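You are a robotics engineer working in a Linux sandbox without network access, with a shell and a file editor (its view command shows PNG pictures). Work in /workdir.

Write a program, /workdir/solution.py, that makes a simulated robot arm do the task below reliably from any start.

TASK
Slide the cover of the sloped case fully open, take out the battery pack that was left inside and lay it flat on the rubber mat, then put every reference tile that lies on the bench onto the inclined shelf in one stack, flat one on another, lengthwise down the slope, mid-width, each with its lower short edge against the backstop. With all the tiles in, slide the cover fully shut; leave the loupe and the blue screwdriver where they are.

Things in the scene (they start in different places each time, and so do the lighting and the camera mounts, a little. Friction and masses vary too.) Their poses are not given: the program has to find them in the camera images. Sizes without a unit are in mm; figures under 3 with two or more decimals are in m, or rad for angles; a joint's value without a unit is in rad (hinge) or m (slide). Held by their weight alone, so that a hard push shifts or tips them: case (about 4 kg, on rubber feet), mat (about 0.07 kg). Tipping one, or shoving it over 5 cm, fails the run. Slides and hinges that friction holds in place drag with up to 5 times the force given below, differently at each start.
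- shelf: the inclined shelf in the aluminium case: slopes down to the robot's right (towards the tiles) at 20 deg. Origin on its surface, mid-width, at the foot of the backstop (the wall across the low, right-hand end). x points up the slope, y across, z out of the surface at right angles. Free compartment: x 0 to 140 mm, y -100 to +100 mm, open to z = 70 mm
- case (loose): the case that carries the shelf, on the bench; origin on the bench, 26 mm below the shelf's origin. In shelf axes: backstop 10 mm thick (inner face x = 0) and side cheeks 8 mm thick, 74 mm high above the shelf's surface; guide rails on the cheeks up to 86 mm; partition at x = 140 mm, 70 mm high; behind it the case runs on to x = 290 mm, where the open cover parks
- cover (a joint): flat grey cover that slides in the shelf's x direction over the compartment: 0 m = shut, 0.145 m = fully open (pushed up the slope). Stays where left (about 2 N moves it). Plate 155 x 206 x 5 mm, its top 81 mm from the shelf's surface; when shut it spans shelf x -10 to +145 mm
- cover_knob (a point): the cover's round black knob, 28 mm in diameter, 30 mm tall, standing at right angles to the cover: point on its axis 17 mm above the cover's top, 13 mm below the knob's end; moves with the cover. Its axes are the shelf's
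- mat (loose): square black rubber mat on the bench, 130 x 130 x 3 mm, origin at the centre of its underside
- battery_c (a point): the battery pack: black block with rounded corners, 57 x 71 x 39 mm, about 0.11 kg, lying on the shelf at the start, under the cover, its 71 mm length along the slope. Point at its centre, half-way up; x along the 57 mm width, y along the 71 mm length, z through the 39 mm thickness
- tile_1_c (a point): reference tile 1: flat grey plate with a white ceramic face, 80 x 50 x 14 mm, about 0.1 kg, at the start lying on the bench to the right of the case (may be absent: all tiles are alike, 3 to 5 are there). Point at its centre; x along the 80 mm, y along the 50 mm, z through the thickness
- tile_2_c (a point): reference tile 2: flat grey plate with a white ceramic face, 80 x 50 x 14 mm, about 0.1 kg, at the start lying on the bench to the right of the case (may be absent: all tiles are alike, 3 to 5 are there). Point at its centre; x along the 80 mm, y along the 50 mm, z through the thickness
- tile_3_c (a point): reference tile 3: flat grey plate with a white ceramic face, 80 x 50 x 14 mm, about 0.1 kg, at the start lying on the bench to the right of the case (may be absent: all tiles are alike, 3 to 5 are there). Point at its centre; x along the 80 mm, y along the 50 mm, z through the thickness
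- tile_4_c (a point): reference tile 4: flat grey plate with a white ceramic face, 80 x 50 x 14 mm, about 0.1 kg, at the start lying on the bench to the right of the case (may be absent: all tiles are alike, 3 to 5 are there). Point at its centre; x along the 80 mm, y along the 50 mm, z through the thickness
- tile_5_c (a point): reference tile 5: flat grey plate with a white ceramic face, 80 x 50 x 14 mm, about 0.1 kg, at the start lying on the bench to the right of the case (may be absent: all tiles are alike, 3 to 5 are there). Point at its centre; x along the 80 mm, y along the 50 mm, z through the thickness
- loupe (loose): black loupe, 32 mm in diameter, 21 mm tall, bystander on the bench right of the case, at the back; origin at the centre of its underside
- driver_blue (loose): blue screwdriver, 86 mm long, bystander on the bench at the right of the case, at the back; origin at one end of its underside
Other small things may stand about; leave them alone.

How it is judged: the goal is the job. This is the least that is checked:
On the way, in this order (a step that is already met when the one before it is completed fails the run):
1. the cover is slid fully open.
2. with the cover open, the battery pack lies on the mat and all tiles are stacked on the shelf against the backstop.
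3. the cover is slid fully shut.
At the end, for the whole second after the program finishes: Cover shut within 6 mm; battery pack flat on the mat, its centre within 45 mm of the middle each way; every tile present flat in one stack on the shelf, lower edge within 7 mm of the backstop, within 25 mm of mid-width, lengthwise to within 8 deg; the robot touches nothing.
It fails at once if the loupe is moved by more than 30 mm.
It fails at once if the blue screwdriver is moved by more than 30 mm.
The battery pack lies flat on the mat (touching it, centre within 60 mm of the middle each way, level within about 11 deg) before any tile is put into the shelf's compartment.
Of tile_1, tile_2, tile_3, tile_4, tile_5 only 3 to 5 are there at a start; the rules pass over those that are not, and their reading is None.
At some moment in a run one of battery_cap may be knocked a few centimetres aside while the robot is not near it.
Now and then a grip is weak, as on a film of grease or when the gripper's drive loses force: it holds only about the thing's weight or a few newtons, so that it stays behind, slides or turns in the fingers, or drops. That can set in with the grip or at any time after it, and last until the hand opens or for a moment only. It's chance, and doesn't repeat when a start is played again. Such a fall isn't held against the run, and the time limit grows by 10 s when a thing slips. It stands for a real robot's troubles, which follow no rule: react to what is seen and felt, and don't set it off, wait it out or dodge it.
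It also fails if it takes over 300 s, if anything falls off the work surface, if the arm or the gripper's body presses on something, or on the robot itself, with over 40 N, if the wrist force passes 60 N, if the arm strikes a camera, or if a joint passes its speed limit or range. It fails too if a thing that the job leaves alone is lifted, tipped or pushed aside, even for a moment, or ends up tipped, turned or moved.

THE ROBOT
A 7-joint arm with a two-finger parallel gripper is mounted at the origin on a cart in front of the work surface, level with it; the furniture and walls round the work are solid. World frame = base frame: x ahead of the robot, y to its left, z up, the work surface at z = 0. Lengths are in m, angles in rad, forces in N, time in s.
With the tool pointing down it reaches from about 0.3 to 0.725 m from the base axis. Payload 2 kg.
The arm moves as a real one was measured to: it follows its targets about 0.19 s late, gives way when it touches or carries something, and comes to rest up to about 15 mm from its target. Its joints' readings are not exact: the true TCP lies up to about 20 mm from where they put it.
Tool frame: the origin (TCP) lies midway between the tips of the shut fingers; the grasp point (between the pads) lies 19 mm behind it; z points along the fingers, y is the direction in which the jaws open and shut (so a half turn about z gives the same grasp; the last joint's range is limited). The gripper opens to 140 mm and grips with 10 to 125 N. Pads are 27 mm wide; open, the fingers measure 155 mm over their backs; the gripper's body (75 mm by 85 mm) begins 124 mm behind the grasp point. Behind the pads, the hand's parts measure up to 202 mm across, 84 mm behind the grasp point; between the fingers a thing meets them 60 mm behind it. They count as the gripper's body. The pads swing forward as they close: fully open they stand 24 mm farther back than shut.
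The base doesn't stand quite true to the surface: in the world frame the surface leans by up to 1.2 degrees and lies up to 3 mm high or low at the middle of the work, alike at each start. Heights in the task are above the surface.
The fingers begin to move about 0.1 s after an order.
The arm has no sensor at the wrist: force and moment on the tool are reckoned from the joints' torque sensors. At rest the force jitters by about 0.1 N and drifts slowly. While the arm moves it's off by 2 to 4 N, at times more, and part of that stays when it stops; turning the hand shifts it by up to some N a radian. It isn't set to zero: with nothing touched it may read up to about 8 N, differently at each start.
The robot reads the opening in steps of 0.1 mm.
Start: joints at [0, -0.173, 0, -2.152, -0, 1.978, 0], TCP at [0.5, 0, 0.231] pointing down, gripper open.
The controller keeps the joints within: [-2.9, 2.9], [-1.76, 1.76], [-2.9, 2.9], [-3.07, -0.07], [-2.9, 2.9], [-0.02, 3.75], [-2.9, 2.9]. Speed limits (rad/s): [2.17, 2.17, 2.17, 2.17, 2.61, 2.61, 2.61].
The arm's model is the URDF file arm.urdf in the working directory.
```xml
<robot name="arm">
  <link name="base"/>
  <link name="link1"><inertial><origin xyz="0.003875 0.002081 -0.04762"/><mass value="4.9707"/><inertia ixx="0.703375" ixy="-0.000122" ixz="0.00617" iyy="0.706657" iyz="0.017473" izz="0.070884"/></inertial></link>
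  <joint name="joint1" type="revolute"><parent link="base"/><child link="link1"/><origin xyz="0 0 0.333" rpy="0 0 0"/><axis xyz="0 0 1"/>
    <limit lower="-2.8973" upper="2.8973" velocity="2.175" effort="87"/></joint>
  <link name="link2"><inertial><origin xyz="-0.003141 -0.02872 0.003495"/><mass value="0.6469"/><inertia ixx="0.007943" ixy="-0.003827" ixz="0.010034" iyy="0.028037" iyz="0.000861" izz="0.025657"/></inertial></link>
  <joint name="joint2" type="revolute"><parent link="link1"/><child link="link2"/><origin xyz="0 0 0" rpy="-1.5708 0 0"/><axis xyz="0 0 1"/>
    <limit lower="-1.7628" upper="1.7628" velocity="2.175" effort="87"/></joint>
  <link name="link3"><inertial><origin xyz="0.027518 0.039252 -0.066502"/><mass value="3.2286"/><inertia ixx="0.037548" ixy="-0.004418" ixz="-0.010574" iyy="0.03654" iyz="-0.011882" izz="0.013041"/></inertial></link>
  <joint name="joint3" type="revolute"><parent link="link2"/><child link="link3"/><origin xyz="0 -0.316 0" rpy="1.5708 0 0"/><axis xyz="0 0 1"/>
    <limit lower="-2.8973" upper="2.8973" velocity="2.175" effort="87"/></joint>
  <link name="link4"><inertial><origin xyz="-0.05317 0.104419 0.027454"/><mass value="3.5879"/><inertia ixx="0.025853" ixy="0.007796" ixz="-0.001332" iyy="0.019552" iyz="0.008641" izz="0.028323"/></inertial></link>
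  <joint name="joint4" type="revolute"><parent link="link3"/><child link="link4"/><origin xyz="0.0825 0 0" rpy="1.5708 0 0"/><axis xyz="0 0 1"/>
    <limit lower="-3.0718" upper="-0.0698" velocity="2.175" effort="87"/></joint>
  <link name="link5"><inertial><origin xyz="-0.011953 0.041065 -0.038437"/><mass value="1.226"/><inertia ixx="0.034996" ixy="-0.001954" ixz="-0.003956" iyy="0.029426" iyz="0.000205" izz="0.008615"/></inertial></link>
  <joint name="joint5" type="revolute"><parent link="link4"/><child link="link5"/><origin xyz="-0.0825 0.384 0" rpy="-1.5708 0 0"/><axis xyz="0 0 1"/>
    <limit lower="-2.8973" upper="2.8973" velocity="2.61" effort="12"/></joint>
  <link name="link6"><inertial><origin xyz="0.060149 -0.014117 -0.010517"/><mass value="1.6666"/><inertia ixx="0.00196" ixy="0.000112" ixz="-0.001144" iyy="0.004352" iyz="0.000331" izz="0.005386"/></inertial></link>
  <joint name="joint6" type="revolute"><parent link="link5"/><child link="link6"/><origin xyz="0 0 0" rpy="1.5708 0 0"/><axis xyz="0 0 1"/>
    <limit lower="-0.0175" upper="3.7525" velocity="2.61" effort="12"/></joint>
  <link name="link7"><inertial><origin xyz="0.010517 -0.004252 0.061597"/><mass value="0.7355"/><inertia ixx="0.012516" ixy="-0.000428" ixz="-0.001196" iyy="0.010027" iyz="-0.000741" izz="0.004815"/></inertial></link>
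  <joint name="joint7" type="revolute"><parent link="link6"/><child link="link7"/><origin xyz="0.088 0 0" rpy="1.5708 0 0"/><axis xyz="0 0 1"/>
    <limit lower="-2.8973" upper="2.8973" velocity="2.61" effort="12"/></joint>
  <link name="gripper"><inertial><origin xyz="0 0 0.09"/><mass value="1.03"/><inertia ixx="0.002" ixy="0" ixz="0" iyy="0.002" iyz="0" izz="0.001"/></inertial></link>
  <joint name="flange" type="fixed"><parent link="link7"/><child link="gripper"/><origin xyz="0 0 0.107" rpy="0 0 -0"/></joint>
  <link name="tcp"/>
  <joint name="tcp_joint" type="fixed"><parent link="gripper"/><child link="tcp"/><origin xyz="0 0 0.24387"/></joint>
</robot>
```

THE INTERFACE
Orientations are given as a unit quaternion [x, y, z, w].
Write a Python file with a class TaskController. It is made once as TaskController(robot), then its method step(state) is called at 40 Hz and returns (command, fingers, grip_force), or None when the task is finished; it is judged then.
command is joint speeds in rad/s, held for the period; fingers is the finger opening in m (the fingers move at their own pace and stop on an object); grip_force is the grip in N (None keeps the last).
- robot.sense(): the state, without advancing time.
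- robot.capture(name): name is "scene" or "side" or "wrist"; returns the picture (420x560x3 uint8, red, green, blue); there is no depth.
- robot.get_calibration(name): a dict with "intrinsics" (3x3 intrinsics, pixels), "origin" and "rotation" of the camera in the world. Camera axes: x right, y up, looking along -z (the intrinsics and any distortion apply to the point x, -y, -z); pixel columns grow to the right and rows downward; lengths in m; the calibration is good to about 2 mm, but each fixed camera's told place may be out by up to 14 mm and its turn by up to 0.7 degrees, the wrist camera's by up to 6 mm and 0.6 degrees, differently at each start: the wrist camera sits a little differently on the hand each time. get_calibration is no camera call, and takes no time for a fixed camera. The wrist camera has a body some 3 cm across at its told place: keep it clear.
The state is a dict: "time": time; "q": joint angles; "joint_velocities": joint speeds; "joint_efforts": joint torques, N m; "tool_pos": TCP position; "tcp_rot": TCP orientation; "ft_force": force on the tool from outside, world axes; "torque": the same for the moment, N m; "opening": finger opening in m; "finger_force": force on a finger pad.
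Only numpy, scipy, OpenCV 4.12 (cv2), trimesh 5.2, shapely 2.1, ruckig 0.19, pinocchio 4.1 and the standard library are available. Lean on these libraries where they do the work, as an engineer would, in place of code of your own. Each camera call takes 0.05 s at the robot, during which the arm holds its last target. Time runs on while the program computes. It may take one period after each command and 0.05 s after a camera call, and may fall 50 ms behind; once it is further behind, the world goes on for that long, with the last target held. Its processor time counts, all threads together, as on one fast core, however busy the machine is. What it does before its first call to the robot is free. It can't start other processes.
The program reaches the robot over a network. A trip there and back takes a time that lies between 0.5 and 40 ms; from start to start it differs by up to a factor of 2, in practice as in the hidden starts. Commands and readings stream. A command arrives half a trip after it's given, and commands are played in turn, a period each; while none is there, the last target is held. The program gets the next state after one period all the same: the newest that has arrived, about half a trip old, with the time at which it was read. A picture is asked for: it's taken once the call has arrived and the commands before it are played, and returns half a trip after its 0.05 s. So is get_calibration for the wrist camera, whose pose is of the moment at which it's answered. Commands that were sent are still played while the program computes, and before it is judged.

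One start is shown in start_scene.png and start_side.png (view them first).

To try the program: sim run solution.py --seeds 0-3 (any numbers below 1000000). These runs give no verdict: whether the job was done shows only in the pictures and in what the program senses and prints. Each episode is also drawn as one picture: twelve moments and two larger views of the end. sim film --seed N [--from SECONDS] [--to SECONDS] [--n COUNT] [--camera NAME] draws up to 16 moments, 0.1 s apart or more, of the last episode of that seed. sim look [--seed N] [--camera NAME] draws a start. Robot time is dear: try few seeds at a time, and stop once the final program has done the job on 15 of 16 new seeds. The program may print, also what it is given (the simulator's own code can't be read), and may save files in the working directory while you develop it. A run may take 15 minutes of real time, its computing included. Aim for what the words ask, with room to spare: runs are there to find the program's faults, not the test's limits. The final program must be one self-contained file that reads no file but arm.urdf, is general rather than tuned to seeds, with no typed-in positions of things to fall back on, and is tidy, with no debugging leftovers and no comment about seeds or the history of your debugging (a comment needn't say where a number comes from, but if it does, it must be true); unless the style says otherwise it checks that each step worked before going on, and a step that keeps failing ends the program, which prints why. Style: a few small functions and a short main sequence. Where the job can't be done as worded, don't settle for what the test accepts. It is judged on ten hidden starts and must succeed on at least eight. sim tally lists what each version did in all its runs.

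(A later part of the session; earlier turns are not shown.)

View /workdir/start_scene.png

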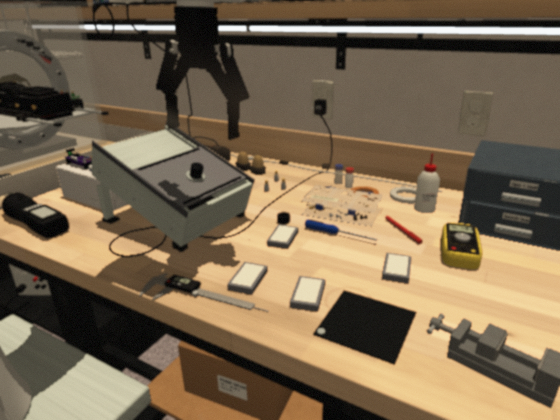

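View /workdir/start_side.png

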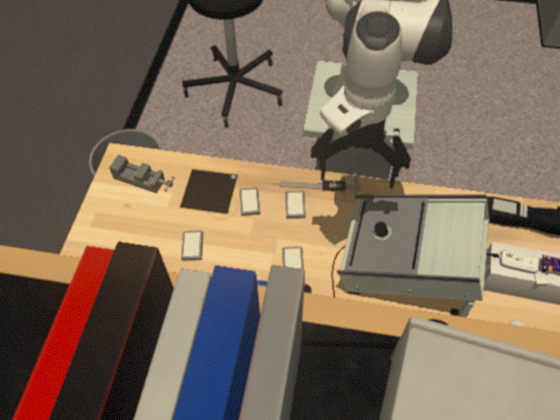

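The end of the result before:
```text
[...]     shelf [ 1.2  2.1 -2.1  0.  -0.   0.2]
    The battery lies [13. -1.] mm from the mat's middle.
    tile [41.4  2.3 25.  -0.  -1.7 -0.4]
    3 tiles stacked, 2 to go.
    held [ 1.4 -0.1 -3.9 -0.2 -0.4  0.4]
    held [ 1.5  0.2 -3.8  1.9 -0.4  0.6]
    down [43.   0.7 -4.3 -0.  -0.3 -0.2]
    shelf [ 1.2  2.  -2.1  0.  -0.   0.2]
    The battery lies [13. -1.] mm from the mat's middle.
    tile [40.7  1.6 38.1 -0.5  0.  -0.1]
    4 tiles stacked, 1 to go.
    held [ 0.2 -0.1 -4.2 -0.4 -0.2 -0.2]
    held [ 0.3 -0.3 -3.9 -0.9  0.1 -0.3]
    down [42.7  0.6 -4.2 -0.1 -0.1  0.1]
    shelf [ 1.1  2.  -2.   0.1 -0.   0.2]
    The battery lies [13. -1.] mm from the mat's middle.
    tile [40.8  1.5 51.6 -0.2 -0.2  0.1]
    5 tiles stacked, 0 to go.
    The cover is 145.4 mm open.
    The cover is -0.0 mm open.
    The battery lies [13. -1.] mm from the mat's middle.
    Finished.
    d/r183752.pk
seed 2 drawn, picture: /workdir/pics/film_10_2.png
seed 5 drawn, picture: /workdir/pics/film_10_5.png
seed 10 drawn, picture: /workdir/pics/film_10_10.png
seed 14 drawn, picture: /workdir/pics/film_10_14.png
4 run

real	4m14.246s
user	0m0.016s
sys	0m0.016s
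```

View /workdir/pics/film_10_14.png

```bash
cd /workdir; cat > marg.py <<'E'
import sys,pickle
from p1 import *
from viz import *
from multiprocessing import Pool
def one(f):
    R=pickle.load(open(f,'rb')); out=[f]
    for i,(p,K,c,t,fs) in enumerate(R['views']):
        V=View([p[1][...,None]]*p[0],K,c); row=[]
        for m,r,a,k in fs[:3]:
            a=list(a); a[3]=.35; rr=V.find(m,*a,**k)
            row.append(f'm{len(m)}:'+','.join(f'{s:.2f}({(inv(a[0])@T)[2,3]*1000:.0f})' for s,T in rr[:len(r)+1]))
        out.append(f'v{i} '+' '.join(row))
    return ' | '.join(out)
with Pool(4) as p: print('\n\n'.join(p.map(one,sys.argv[1:])))
E
OMP_NUM_THREADS=1 python marg.py d/r183*; python show.py d/r183752.pk | grep -E 'batt|aim find80|touch' | head -40; python show.py d/r183752.pk 'range(1,13)'
```

View /workdir/a.png

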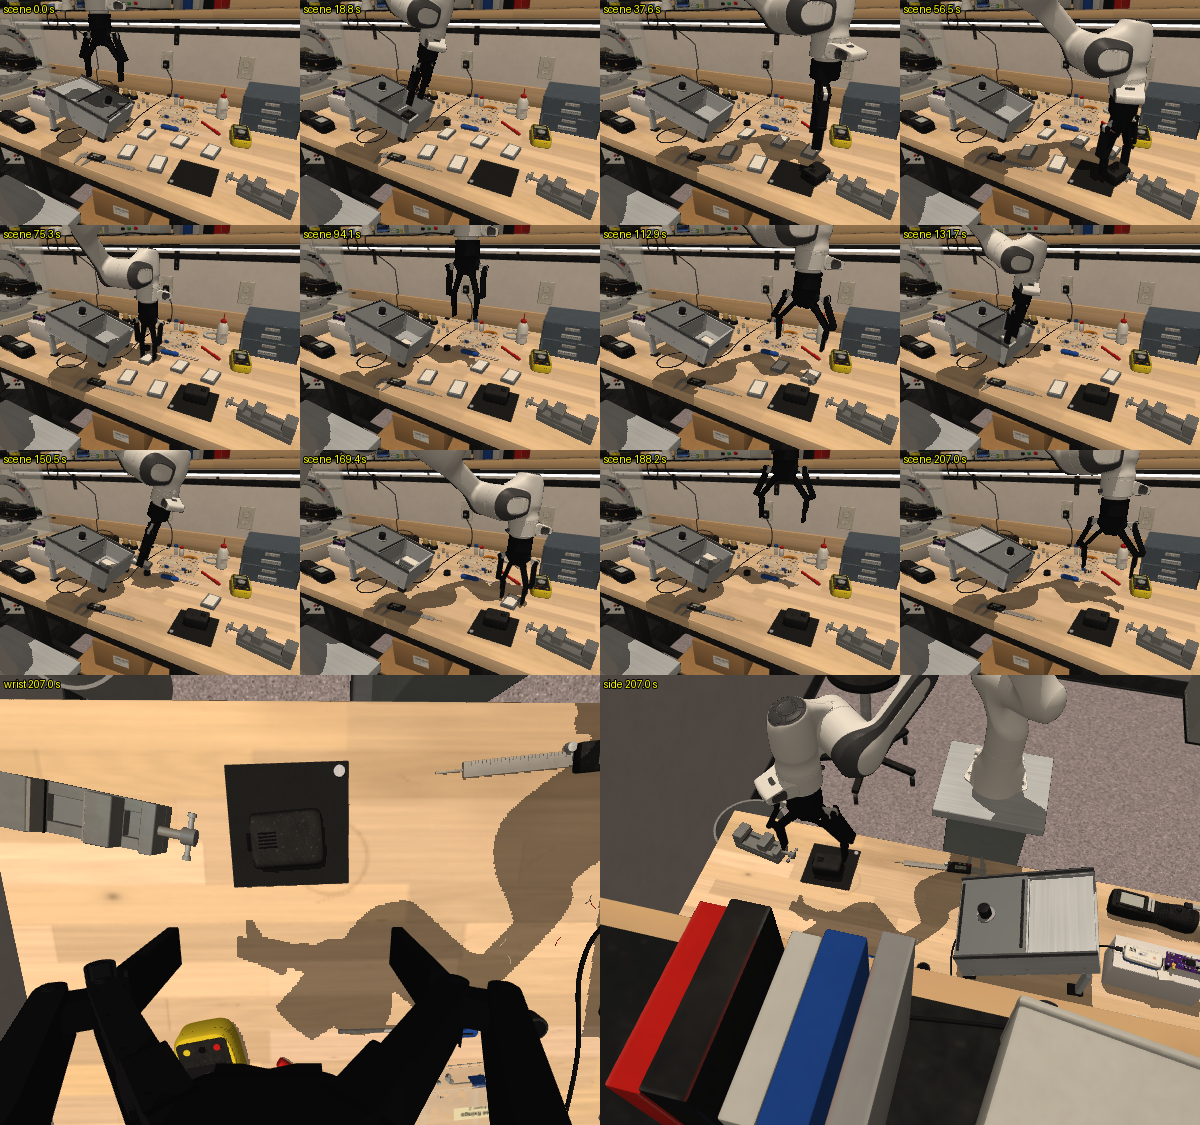

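```text
d/r183310.pk | v0 m84:0.54(11) | v1 m38:0.97(-4) m64:1.00(4),0.50(16) | v2 m84:0.85(3) m68:0.74(0) | v3 m84:0.81(-0),0.52(-8) m68:0.75(0),0.63(0),0.51(0) | v4 m64:0.88(-4),0.69(18),0.66(23) | v5 m80:0.71(1) | v6 m64:0.50(0) | v7 m152:0.41(-2) m68:0.38(-15) | v8 m64:0.94(-2),0.44(-4) m80:0.71(1) | v9 m80:0.75(0) | v10 m64:1.00(-2),0.56(-3),0.50(-2),0.47(-1) m80:0.60(15),0.52(11) | v11 m68:1.00(1),1.00(-2),0.94(0),0.67(21) | v12 m68:0.98(3) | v13 m68:0.85(-3) | v14 m68:0.81(-3) | v15 m152:0.43(-2) m68:1.00(-4),0.54(9) | v16 m64:1.00(-2),0.56(-3),0.50(-2),0.44(-1) m80:0.69(19),0.50(15) | v17 m68:1.00(4),0.98(0),0.69(21) | v18 m68:0.96(-1) | v19 m68:0.83(-4) | v20 m68:0.81(-3) | v21 m152:0.42(-2) m68:0.98(-2),0.54(-6) m68:0.98(12),0.54(8) | v22 m64:1.00(-2),0.56(-2),0.56(-2),0.50(-2) m80:0.65(14),0.46(2) | v23 m68:1.00(5),0.67(21) | v24 m68:0.94(-6) | v25 m68:0.83(-3) | v26 m68:0.40(-28) | v27 m152:0.42(-2) m68:0.85(-14) m68:0.92(-4),0.54(-15) | v28 m64:1.00(-2),0.56(-3),0.53(-2),0.41(-1) m80:0.69(15),0.48(14) | v29 m68:0.98(2),0.69(21) | v30 m68:0.98(-3) | v31 m68:0.85(-3) | v32 m68:0.81(-3) | v33 m152:0.43(-2) m68:0.94(-2) m68:0.94(12),0.54(-7) | v34 m64:1.00(-2),0.59(-2),0.56(-2),0.44(-2) m80:0.65(14),0.48(-2) | v35 m68:0.71(21) | v36 m84:0.80(-1),0.56(-8) m68:0.76(1),0.63(1),0.49(1) | v37 m84:0.81(1) m68:0.76(0),0.62(0),0.60(0) | v38 m64:1.00(-2),0.53(-3),0.50(-2),0.47(-1) m80:0.62(14),0.48(12)

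d/r183343.pk | v0 m84:0.69(12) | v1 m38:1.00(-3) m64:1.00(4),0.44(5) | v2 m84:0.86(4),0.44(-1) m68:0.82(1),0.66(1),0.65(1) | v3 m84:0.80(-0),0.52(-9) m68:0.84(0),0.60(1) | v4 m64:0.88(-3),0.50(0) | v5 m80:0.73(0) | v6 m64:0.50(0) | v7 m152:0.48(-1) m68:0.40(24) | v8 m64:1.00(-1),0.53(-1),0.53(-1) m80:0.69(12),0.48(13) | v9 m68:1.00(-2),1.00(-0),0.90(-1),0.90(1),0.67(16) | v10 m68:0.96(3) | v11 m68:0.85(-3) | v12 m68:0.83(-3) | v13 m152:0.49(-1) m68:0.98(-3),0.60(9) | v14 m64:0.88(-1),0.53(-1),0.38(-1) m80:0.79(6),0.62(23),0.60(-23),0.44(-1) | v15 m80:0.67(-1) | v16 m64:1.00(-1),0.53(-1) m80:0.73(13),0.46(15) | v17 m68:1.00(-1),0.90(-1),0.88(-1),0.71(15) | v18 m68:0.94(1) | v19 m68:0.88(-3) | v20 m68:0.85(-2) | v21 m152:0.49(-1) m68:0.98(-2),0.56(-4) m68:0.98(12),0.56(10) | v22 m64:1.00(-1),0.50(-1) m80:0.71(14),0.48(9) | v23 m68:0.90(-1),0.85(1),0.67(19) | v24 m68:0.96(0) | v25 m68:0.83(-3) | v26 m68:0.77(-2) | v27 m152:0.48(-1) m68:0.85(-4),0.58(-19) m68:0.85(10),0.58(-5) | v28 m64:1.00(-1),0.53(-1) m80:0.73(14),0.48(7) | v29 m68:0.90(-1),0.67(17) | v30 m68:0.94(1) | v31 m68:0.83(-3) | v32 m68:0.77(-2) | v33 m152:0.48(-1) m68:0.81(-3),0.42(21) m68:0.81(9),0.60(-19) | v34 m64:1.00(-1),0.53(1) m80:0.71(13),0.48(15) | v35 m68:0.65(19) | v36 m84:0.79(-1),0.42(-3) m68:0.84(0),0.62(1) | v37 m84:0.79(1),0.38(1) m68:0.82(0),0.59(1) | v38 m64:1.00(-0),0.53(-0) m80:0.73(14),0.44(-3)

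d/r183530.pk | v0 m84:0.60(12) | v1 m38:1.00(-5) m64:1.00(5),0.50(11) | v2 m84:0.86(3),0.38(-5) m68:0.87(0),0.63(0) | v3 m84:0.89(-0),0.56(-9) m68:0.91(0),0.65(0) | v4 m64:0.88(-3) | v5 m80:0.73(0) | v6 m64:0.50(0) | v7 m152:0.45(-2) m68: | v8 m64:1.00(-3),0.56(-1),0.50(-2) m80:0.65(14),0.44(7) | v9 m68:1.00(1),1.00(-7),0.98(-6),0.94(1),0.92(-1),0.62(15) | v10 m68:0.94(5) | v11 m68:0.81(-4) | v12 m68:0.85(-3) | v13 m152:0.46(-2) m68:0.98(-5),0.56(-3) | v14 m64:1.00(-3),0.53(0),0.50(-2) m80:0.67(12),0.46(5) | v15 m68:1.00(-6),0.98(1),0.92(-0),0.92(13),0.60(4) | v16 m68:0.96(4) | v17 m68:0.77(-3) | v18 m68:0.85(-4) | v19 m152:0.46(-2) m68:1.00(-4),0.56(-26) m68:1.00(9),0.56(-13) | v20 m64:0.88(-3),0.47(-3) m80:0.56(1),0.42(1) | v21 m80:0.71(1) | v22 m64:1.00(-3),0.56(-3) m80:0.62(7),0.48(-6) | v23 m68:1.00(1),1.00(0),0.90(-1),0.69(18) | v24 m68:0.92(-2) | v25 m68:0.75(-4) | v26 m68:0.85(-4) | v27 m152:0.46(-1) m68:1.00(-4),0.52(-10) m68:1.00(10),0.54(-35) | v28 m64:1.00(-3) m80:0.65(7),0.48(-6) | v29 m68:0.98(1),0.98(0),0.69(21) | v30 m68:0.92(-4) | v31 m68:0.83(-4) | v32 m68:0.77(-11) | v33 m152:0.44(-1) m68:1.00(-4),0.56(-22) m68:1.00(10),0.56(-8) | v34 m64:1.00(-3),0.56(-2) m80:0.60(5),0.48(-6) | v35 m68:0.98(1),0.67(20) | v36 m68:0.94(-5) | v37 m68:0.79(-4) | v38 m68:0.85(-4) | v39 m152:0.45(-2) m68:1.00(-4),0.46(-3) m68:1.00(10),0.56(-26) | v40 m64:1.00(-3),0.56(-2) m80:0.65(7),0.50(-7) | v41 m68:0.67(19) | v42 m84:0.86(-1),0.52(-7) m68:0.79(1) | v43 m84:0.85(1) m68:0.85(0),0.60(0) | v44 m64:1.00(-2),0.53(-2) m80:0.58(4),0.48(-6)

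d/r183752.pk | v0 m84:0.56(16) | v1 m38:1.00(-1) m64:1.00(9),0.47(9) | v2 m84:0.80(3),0.46(-4) m68:0.91(0),0.65(0) | v3 m84:0.82(-0),0.51(-8) m68:0.85(0),0.60(0),0.60(1) | v4 m64:0.88(-3),0.59(19) | v5 m80:0.67(0) | v6 m64:0.59(20) | v7 m152:0.45(-2) m68:0.38(19) | v8 m64:0.81(-3),0.47(-2) m80:0.58(4) | v9 m80:0.48(5) | v10 m64:0.81(-3),0.44(-3) m80:0.52(4) | v11 m64:0.81(1) m80:0.48(18) | v12 m64:0.81(-2),0.50(-1),0.41(-2) m80:0.48(15) | v13 m64:0.78(39),0.72(-42),0.69(22) | v14 m80:0.54(-21) | v15 m64:1.00(-3),0.47(-2) m80:0.62(21),0.52(16) | v16 m68:1.00(-9),0.96(3),0.90(-3),0.90(-9),0.90(16),0.62(21) | v17 m68:0.88(5) | v18 m68:0.83(-4) | v19 m68:0.83(-4) | v20 m152:0.43(-2) m68:0.79(-3),0.48(-3) | v21 m64:1.00(-2),0.47(-2) m80:0.62(24),0.44(-3) | v22 m68:1.00(3),0.96(-2),0.94(7),0.90(-1),0.56(20) | v23 m68:0.94(-10) | v24 m68:0.85(-4) | v25 m68:0.83(-4) | v26 m152:0.43(-2) m68:0.79(-4),0.52(-3) m68:0.79(9),0.52(11) | v27 m64:1.00(-2),0.47(-2) m80:0.62(23),0.44(-3) | v28 m68:1.00(1),0.96(-2),0.88(-1),0.56(21) | v29 m68:0.92(1) | v30 m68:0.83(-3) | v31 m68:0.65(-3) | v32 m152:0.45(-2) m68:0.77(-3) m68:0.73(10),0.44(-6) | v33 m64:1.00(-2),0.47(-2) m80:0.62(24),0.44(-3) | v34 m68:1.00(2),0.90(-1),0.46(23) | v35 m68:0.92(-2) | v36 m68:0.81(-4) | v37 m68:0.65(-4) | v38 m152:0.45(-2) m68:0.85(-4),0.35(-12) m68:0.81(10) | v39 m64:1.00(-2),0.38(-5) m80:0.62(24),0.40(-0) | v40 m68:1.00(1),0.48(23) | v41 m68:0.88(-4) | v42 m68:0.85(-4) | v43 m68:0.83(-4) | v44 m152:0.45(-2) m68:0.75(-4) m68:0.75(9),0.35(-13) | v45 m64:1.00(-2) m80:0.62(23),0.46(12) | v46 m68:0.44(23) | v47 m84:0.81(-1),0.55(-7) m68:0.79(1),0.59(1) | v48 m84:0.79(1),0.38(-0) m68:0.85(-0),0.57(0) | v49 m64:1.00(-3) m80:0.65(25),0.44(-4)
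8.4    touch12 False [550.   30.1 145.4  19.   -0.5   4.6] left [ 1.4  0.4 -0.1] dF [-1.1  0.3  2.8] op 60.0 ff 0
11.3    touch20 False [541.3 148.4 190.5  18.9  -0.9   4.3] left [-2.3 10.3 -0.3] dF [ 0.9 -7.7 -1.3] op 25.1 ff 41
12.7    touch7 True [540.3 161.3 195.3  18.6  -0.9   4.1] left [-4.5 35.1  7.9] dF [ 2.2 -7.  -1.1] op 25.1 ff 42
18.0 v4 unload_battery find64 0.88 [554.1  35.6  48.3  -0.1 -19.7  92.9]
19.6 v5 aim find80 0.67 [555.2  36.3  48.9  -0.6 -17.   92.7]
21.9    touch8 False [554.6  29.1  69.2  -0.   19.6 -87.4] left [ 1.   0.5 -1.6] dF [ 0.5 -1.4  0.9] op 75.0 ff 0
27.8    touch6 True [ 420.6 -390.    33.    -0.2   -0.1    2. ] left [ -0.   -1.7 -33.1] dF [-4.3  1.6  8.4] op 52.6 ff 42
31.6 v6 unload_battery find64 
35.1 v8 find_battery find64 0.81 [ 417.1 -391.9    7.3   -0.4   -0.     2.1]
35.1 v8 find_battery find80 0.58 [ 435.6 -450.9   12.    -1.5   -0.4  -24.9]
38.9 v9 aim find80 
42.2 v10 find_battery find64 0.81 [ 417.1 -392.1    7.    -0.4   -0.1    2.1]
42.2 v10 find_battery find80 
44.5 v11 find_battery find64 0.81 [ 418.2 -391.4    8.3   -0.5    0.     2.2]
44.5 v11 find_battery find80 
46.9 v12 find_battery find64 0.81 [ 416.1 -392.3    6.    -0.5   -0.     1.9]; 0.50 [ 415.  -351.9    7.2   -0.2   -0.     1.6]
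46.9 v12 find_battery find80 
49.8 v13 find_battery find64 0.78 [ 441.7 -435.7   48.6    0.2    0.1  -25.1]; 0.72 [ 412.4 -566.1  -32.2   -0.1   -0.    77.9]
54.2 v14 aim find80 0.54 [ 439.7 -438.9   28.     4.7    1.9  -27.7]
56.5    touch8 False [ 439.2 -438.9   27.2   -0.1   -0.1 -117.5] left [ 0.5 -0.1 -0.3] dF [-0.7 -0.7  0.4] op 89.0 ff 0
62.0    touch6 True [ 420.5 -390.9   27.6   -0.2   -0.2    1.8] left [  0.1  -0.8 -27.7] dF [-2.6  2.6  7.6] op 67.8 ff 42
65.2 v15 find_battery find64 1.00 [ 417.  -392.2    7.3   -0.4   -0.1    2.1]
65.2 v15 find_battery find80 0.62 [ 436.8 -384.4   28.8   -0.3   -0.2    4.3]
73.1    touch8 False [ 582.8 -132.5   16.9    0.1    0.1    0.5] left [ 0.1  0.4 -1. ] dF [0.3 0.7 1.2] op 68.1 ff 0
74.2    touch6 True [ 582.8 -133.6    5.    -0.2    0.1    0.6] left [  0.    1.5 -14.1] dF [-1.7 -0.9  6.3] op 68.1 ff 3
81.5    touch8 False [548.2  43.3  62.6   0.6  19.5 -85. ] left [0.8 1.1 0.3] dF [-0.7 -0.5  2.1] op 47.7 ff 42
82.7    touch5 True [548.5  36.2  60.    0.8  19.9 -84.6] left [  2.7 -16.3  -5.9] dF [-1.9  4.9  1.5] op 47.7 ff 42
83.9    touch7 True [548.3  40.6  50.5   0.9  20.1 -84.7] left [-0.1  2.3 -9.3] dF [-0.1 -6.7  5.1] op 47.7 ff 42
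89.4 v21 find_battery find64 1.00 [ 417.1 -391.9    7.7   -0.4   -0.2    2.1]
89.4 v21 find_battery find80 0.62 [ 430.3 -392.2   32.     0.1   -0.3  -84.7]
97.5    touch8 False [ 432.6 -134.7   16.     0.2    0.    12.8] left [ 0.1 -0.3 -0.1] dF [-1.2  0.6  2.4] op 68.1 ff 0
98.5    touch6 True [ 433.  -135.     4.4    0.1   -0.1   12.7] left [ -0.4   0.  -13.5] dF [-2.8  1.   6.6] op 68.1 ff 4
105.7    touch8 False [548.1  39.7  75.9   0.6  19.6 -85. ] left [0.9 1.  0.6] dF [ 0.3 -0.3 -1.6] op 47.7 ff 41
106.8    touch5 True [548.7  32.5  73.1   0.8  19.6 -84.6] left [  2.5 -16.2  -5.3] dF [-1.5  4.3  3.1] op 47.7 ff 41
108.2    touch7 True [549.3  36.7  64.    1.   19.8 -84.7] left [-0.9  2.5 -9.8] dF [-1.3 -5.9  5.6] op 47.7 ff 42
113.8 v27 find_battery find64 1.00 [ 417.1 -391.9    7.7   -0.5   -0.1    2.1]
113.8 v27 find_battery find80 0.62 [ 430.2 -392.3   31.1    0.1   -0.4  -84.6]
121.7    touch8 False [ 584.3 -279.    16.5    0.1    0.1   -2.3] left [ 1.  -0.  -0.6] dF [1.3 0.4 4. ] op 68.1 ff 0
123.1    touch6 True [ 584.7 -279.1    3.9    0.1    0.1   -2.3] left [  0.6   0.2 -13. ] dF [-1.7  2.6  6.3] op 68.1 ff 4
129.9    touch8 False [548.1  36.3  88.6   0.6  19.5 -85. ] left [1.  1.4 0.7] dF [ 0.4 -0.5  0.2] op 49.1 ff 17
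```

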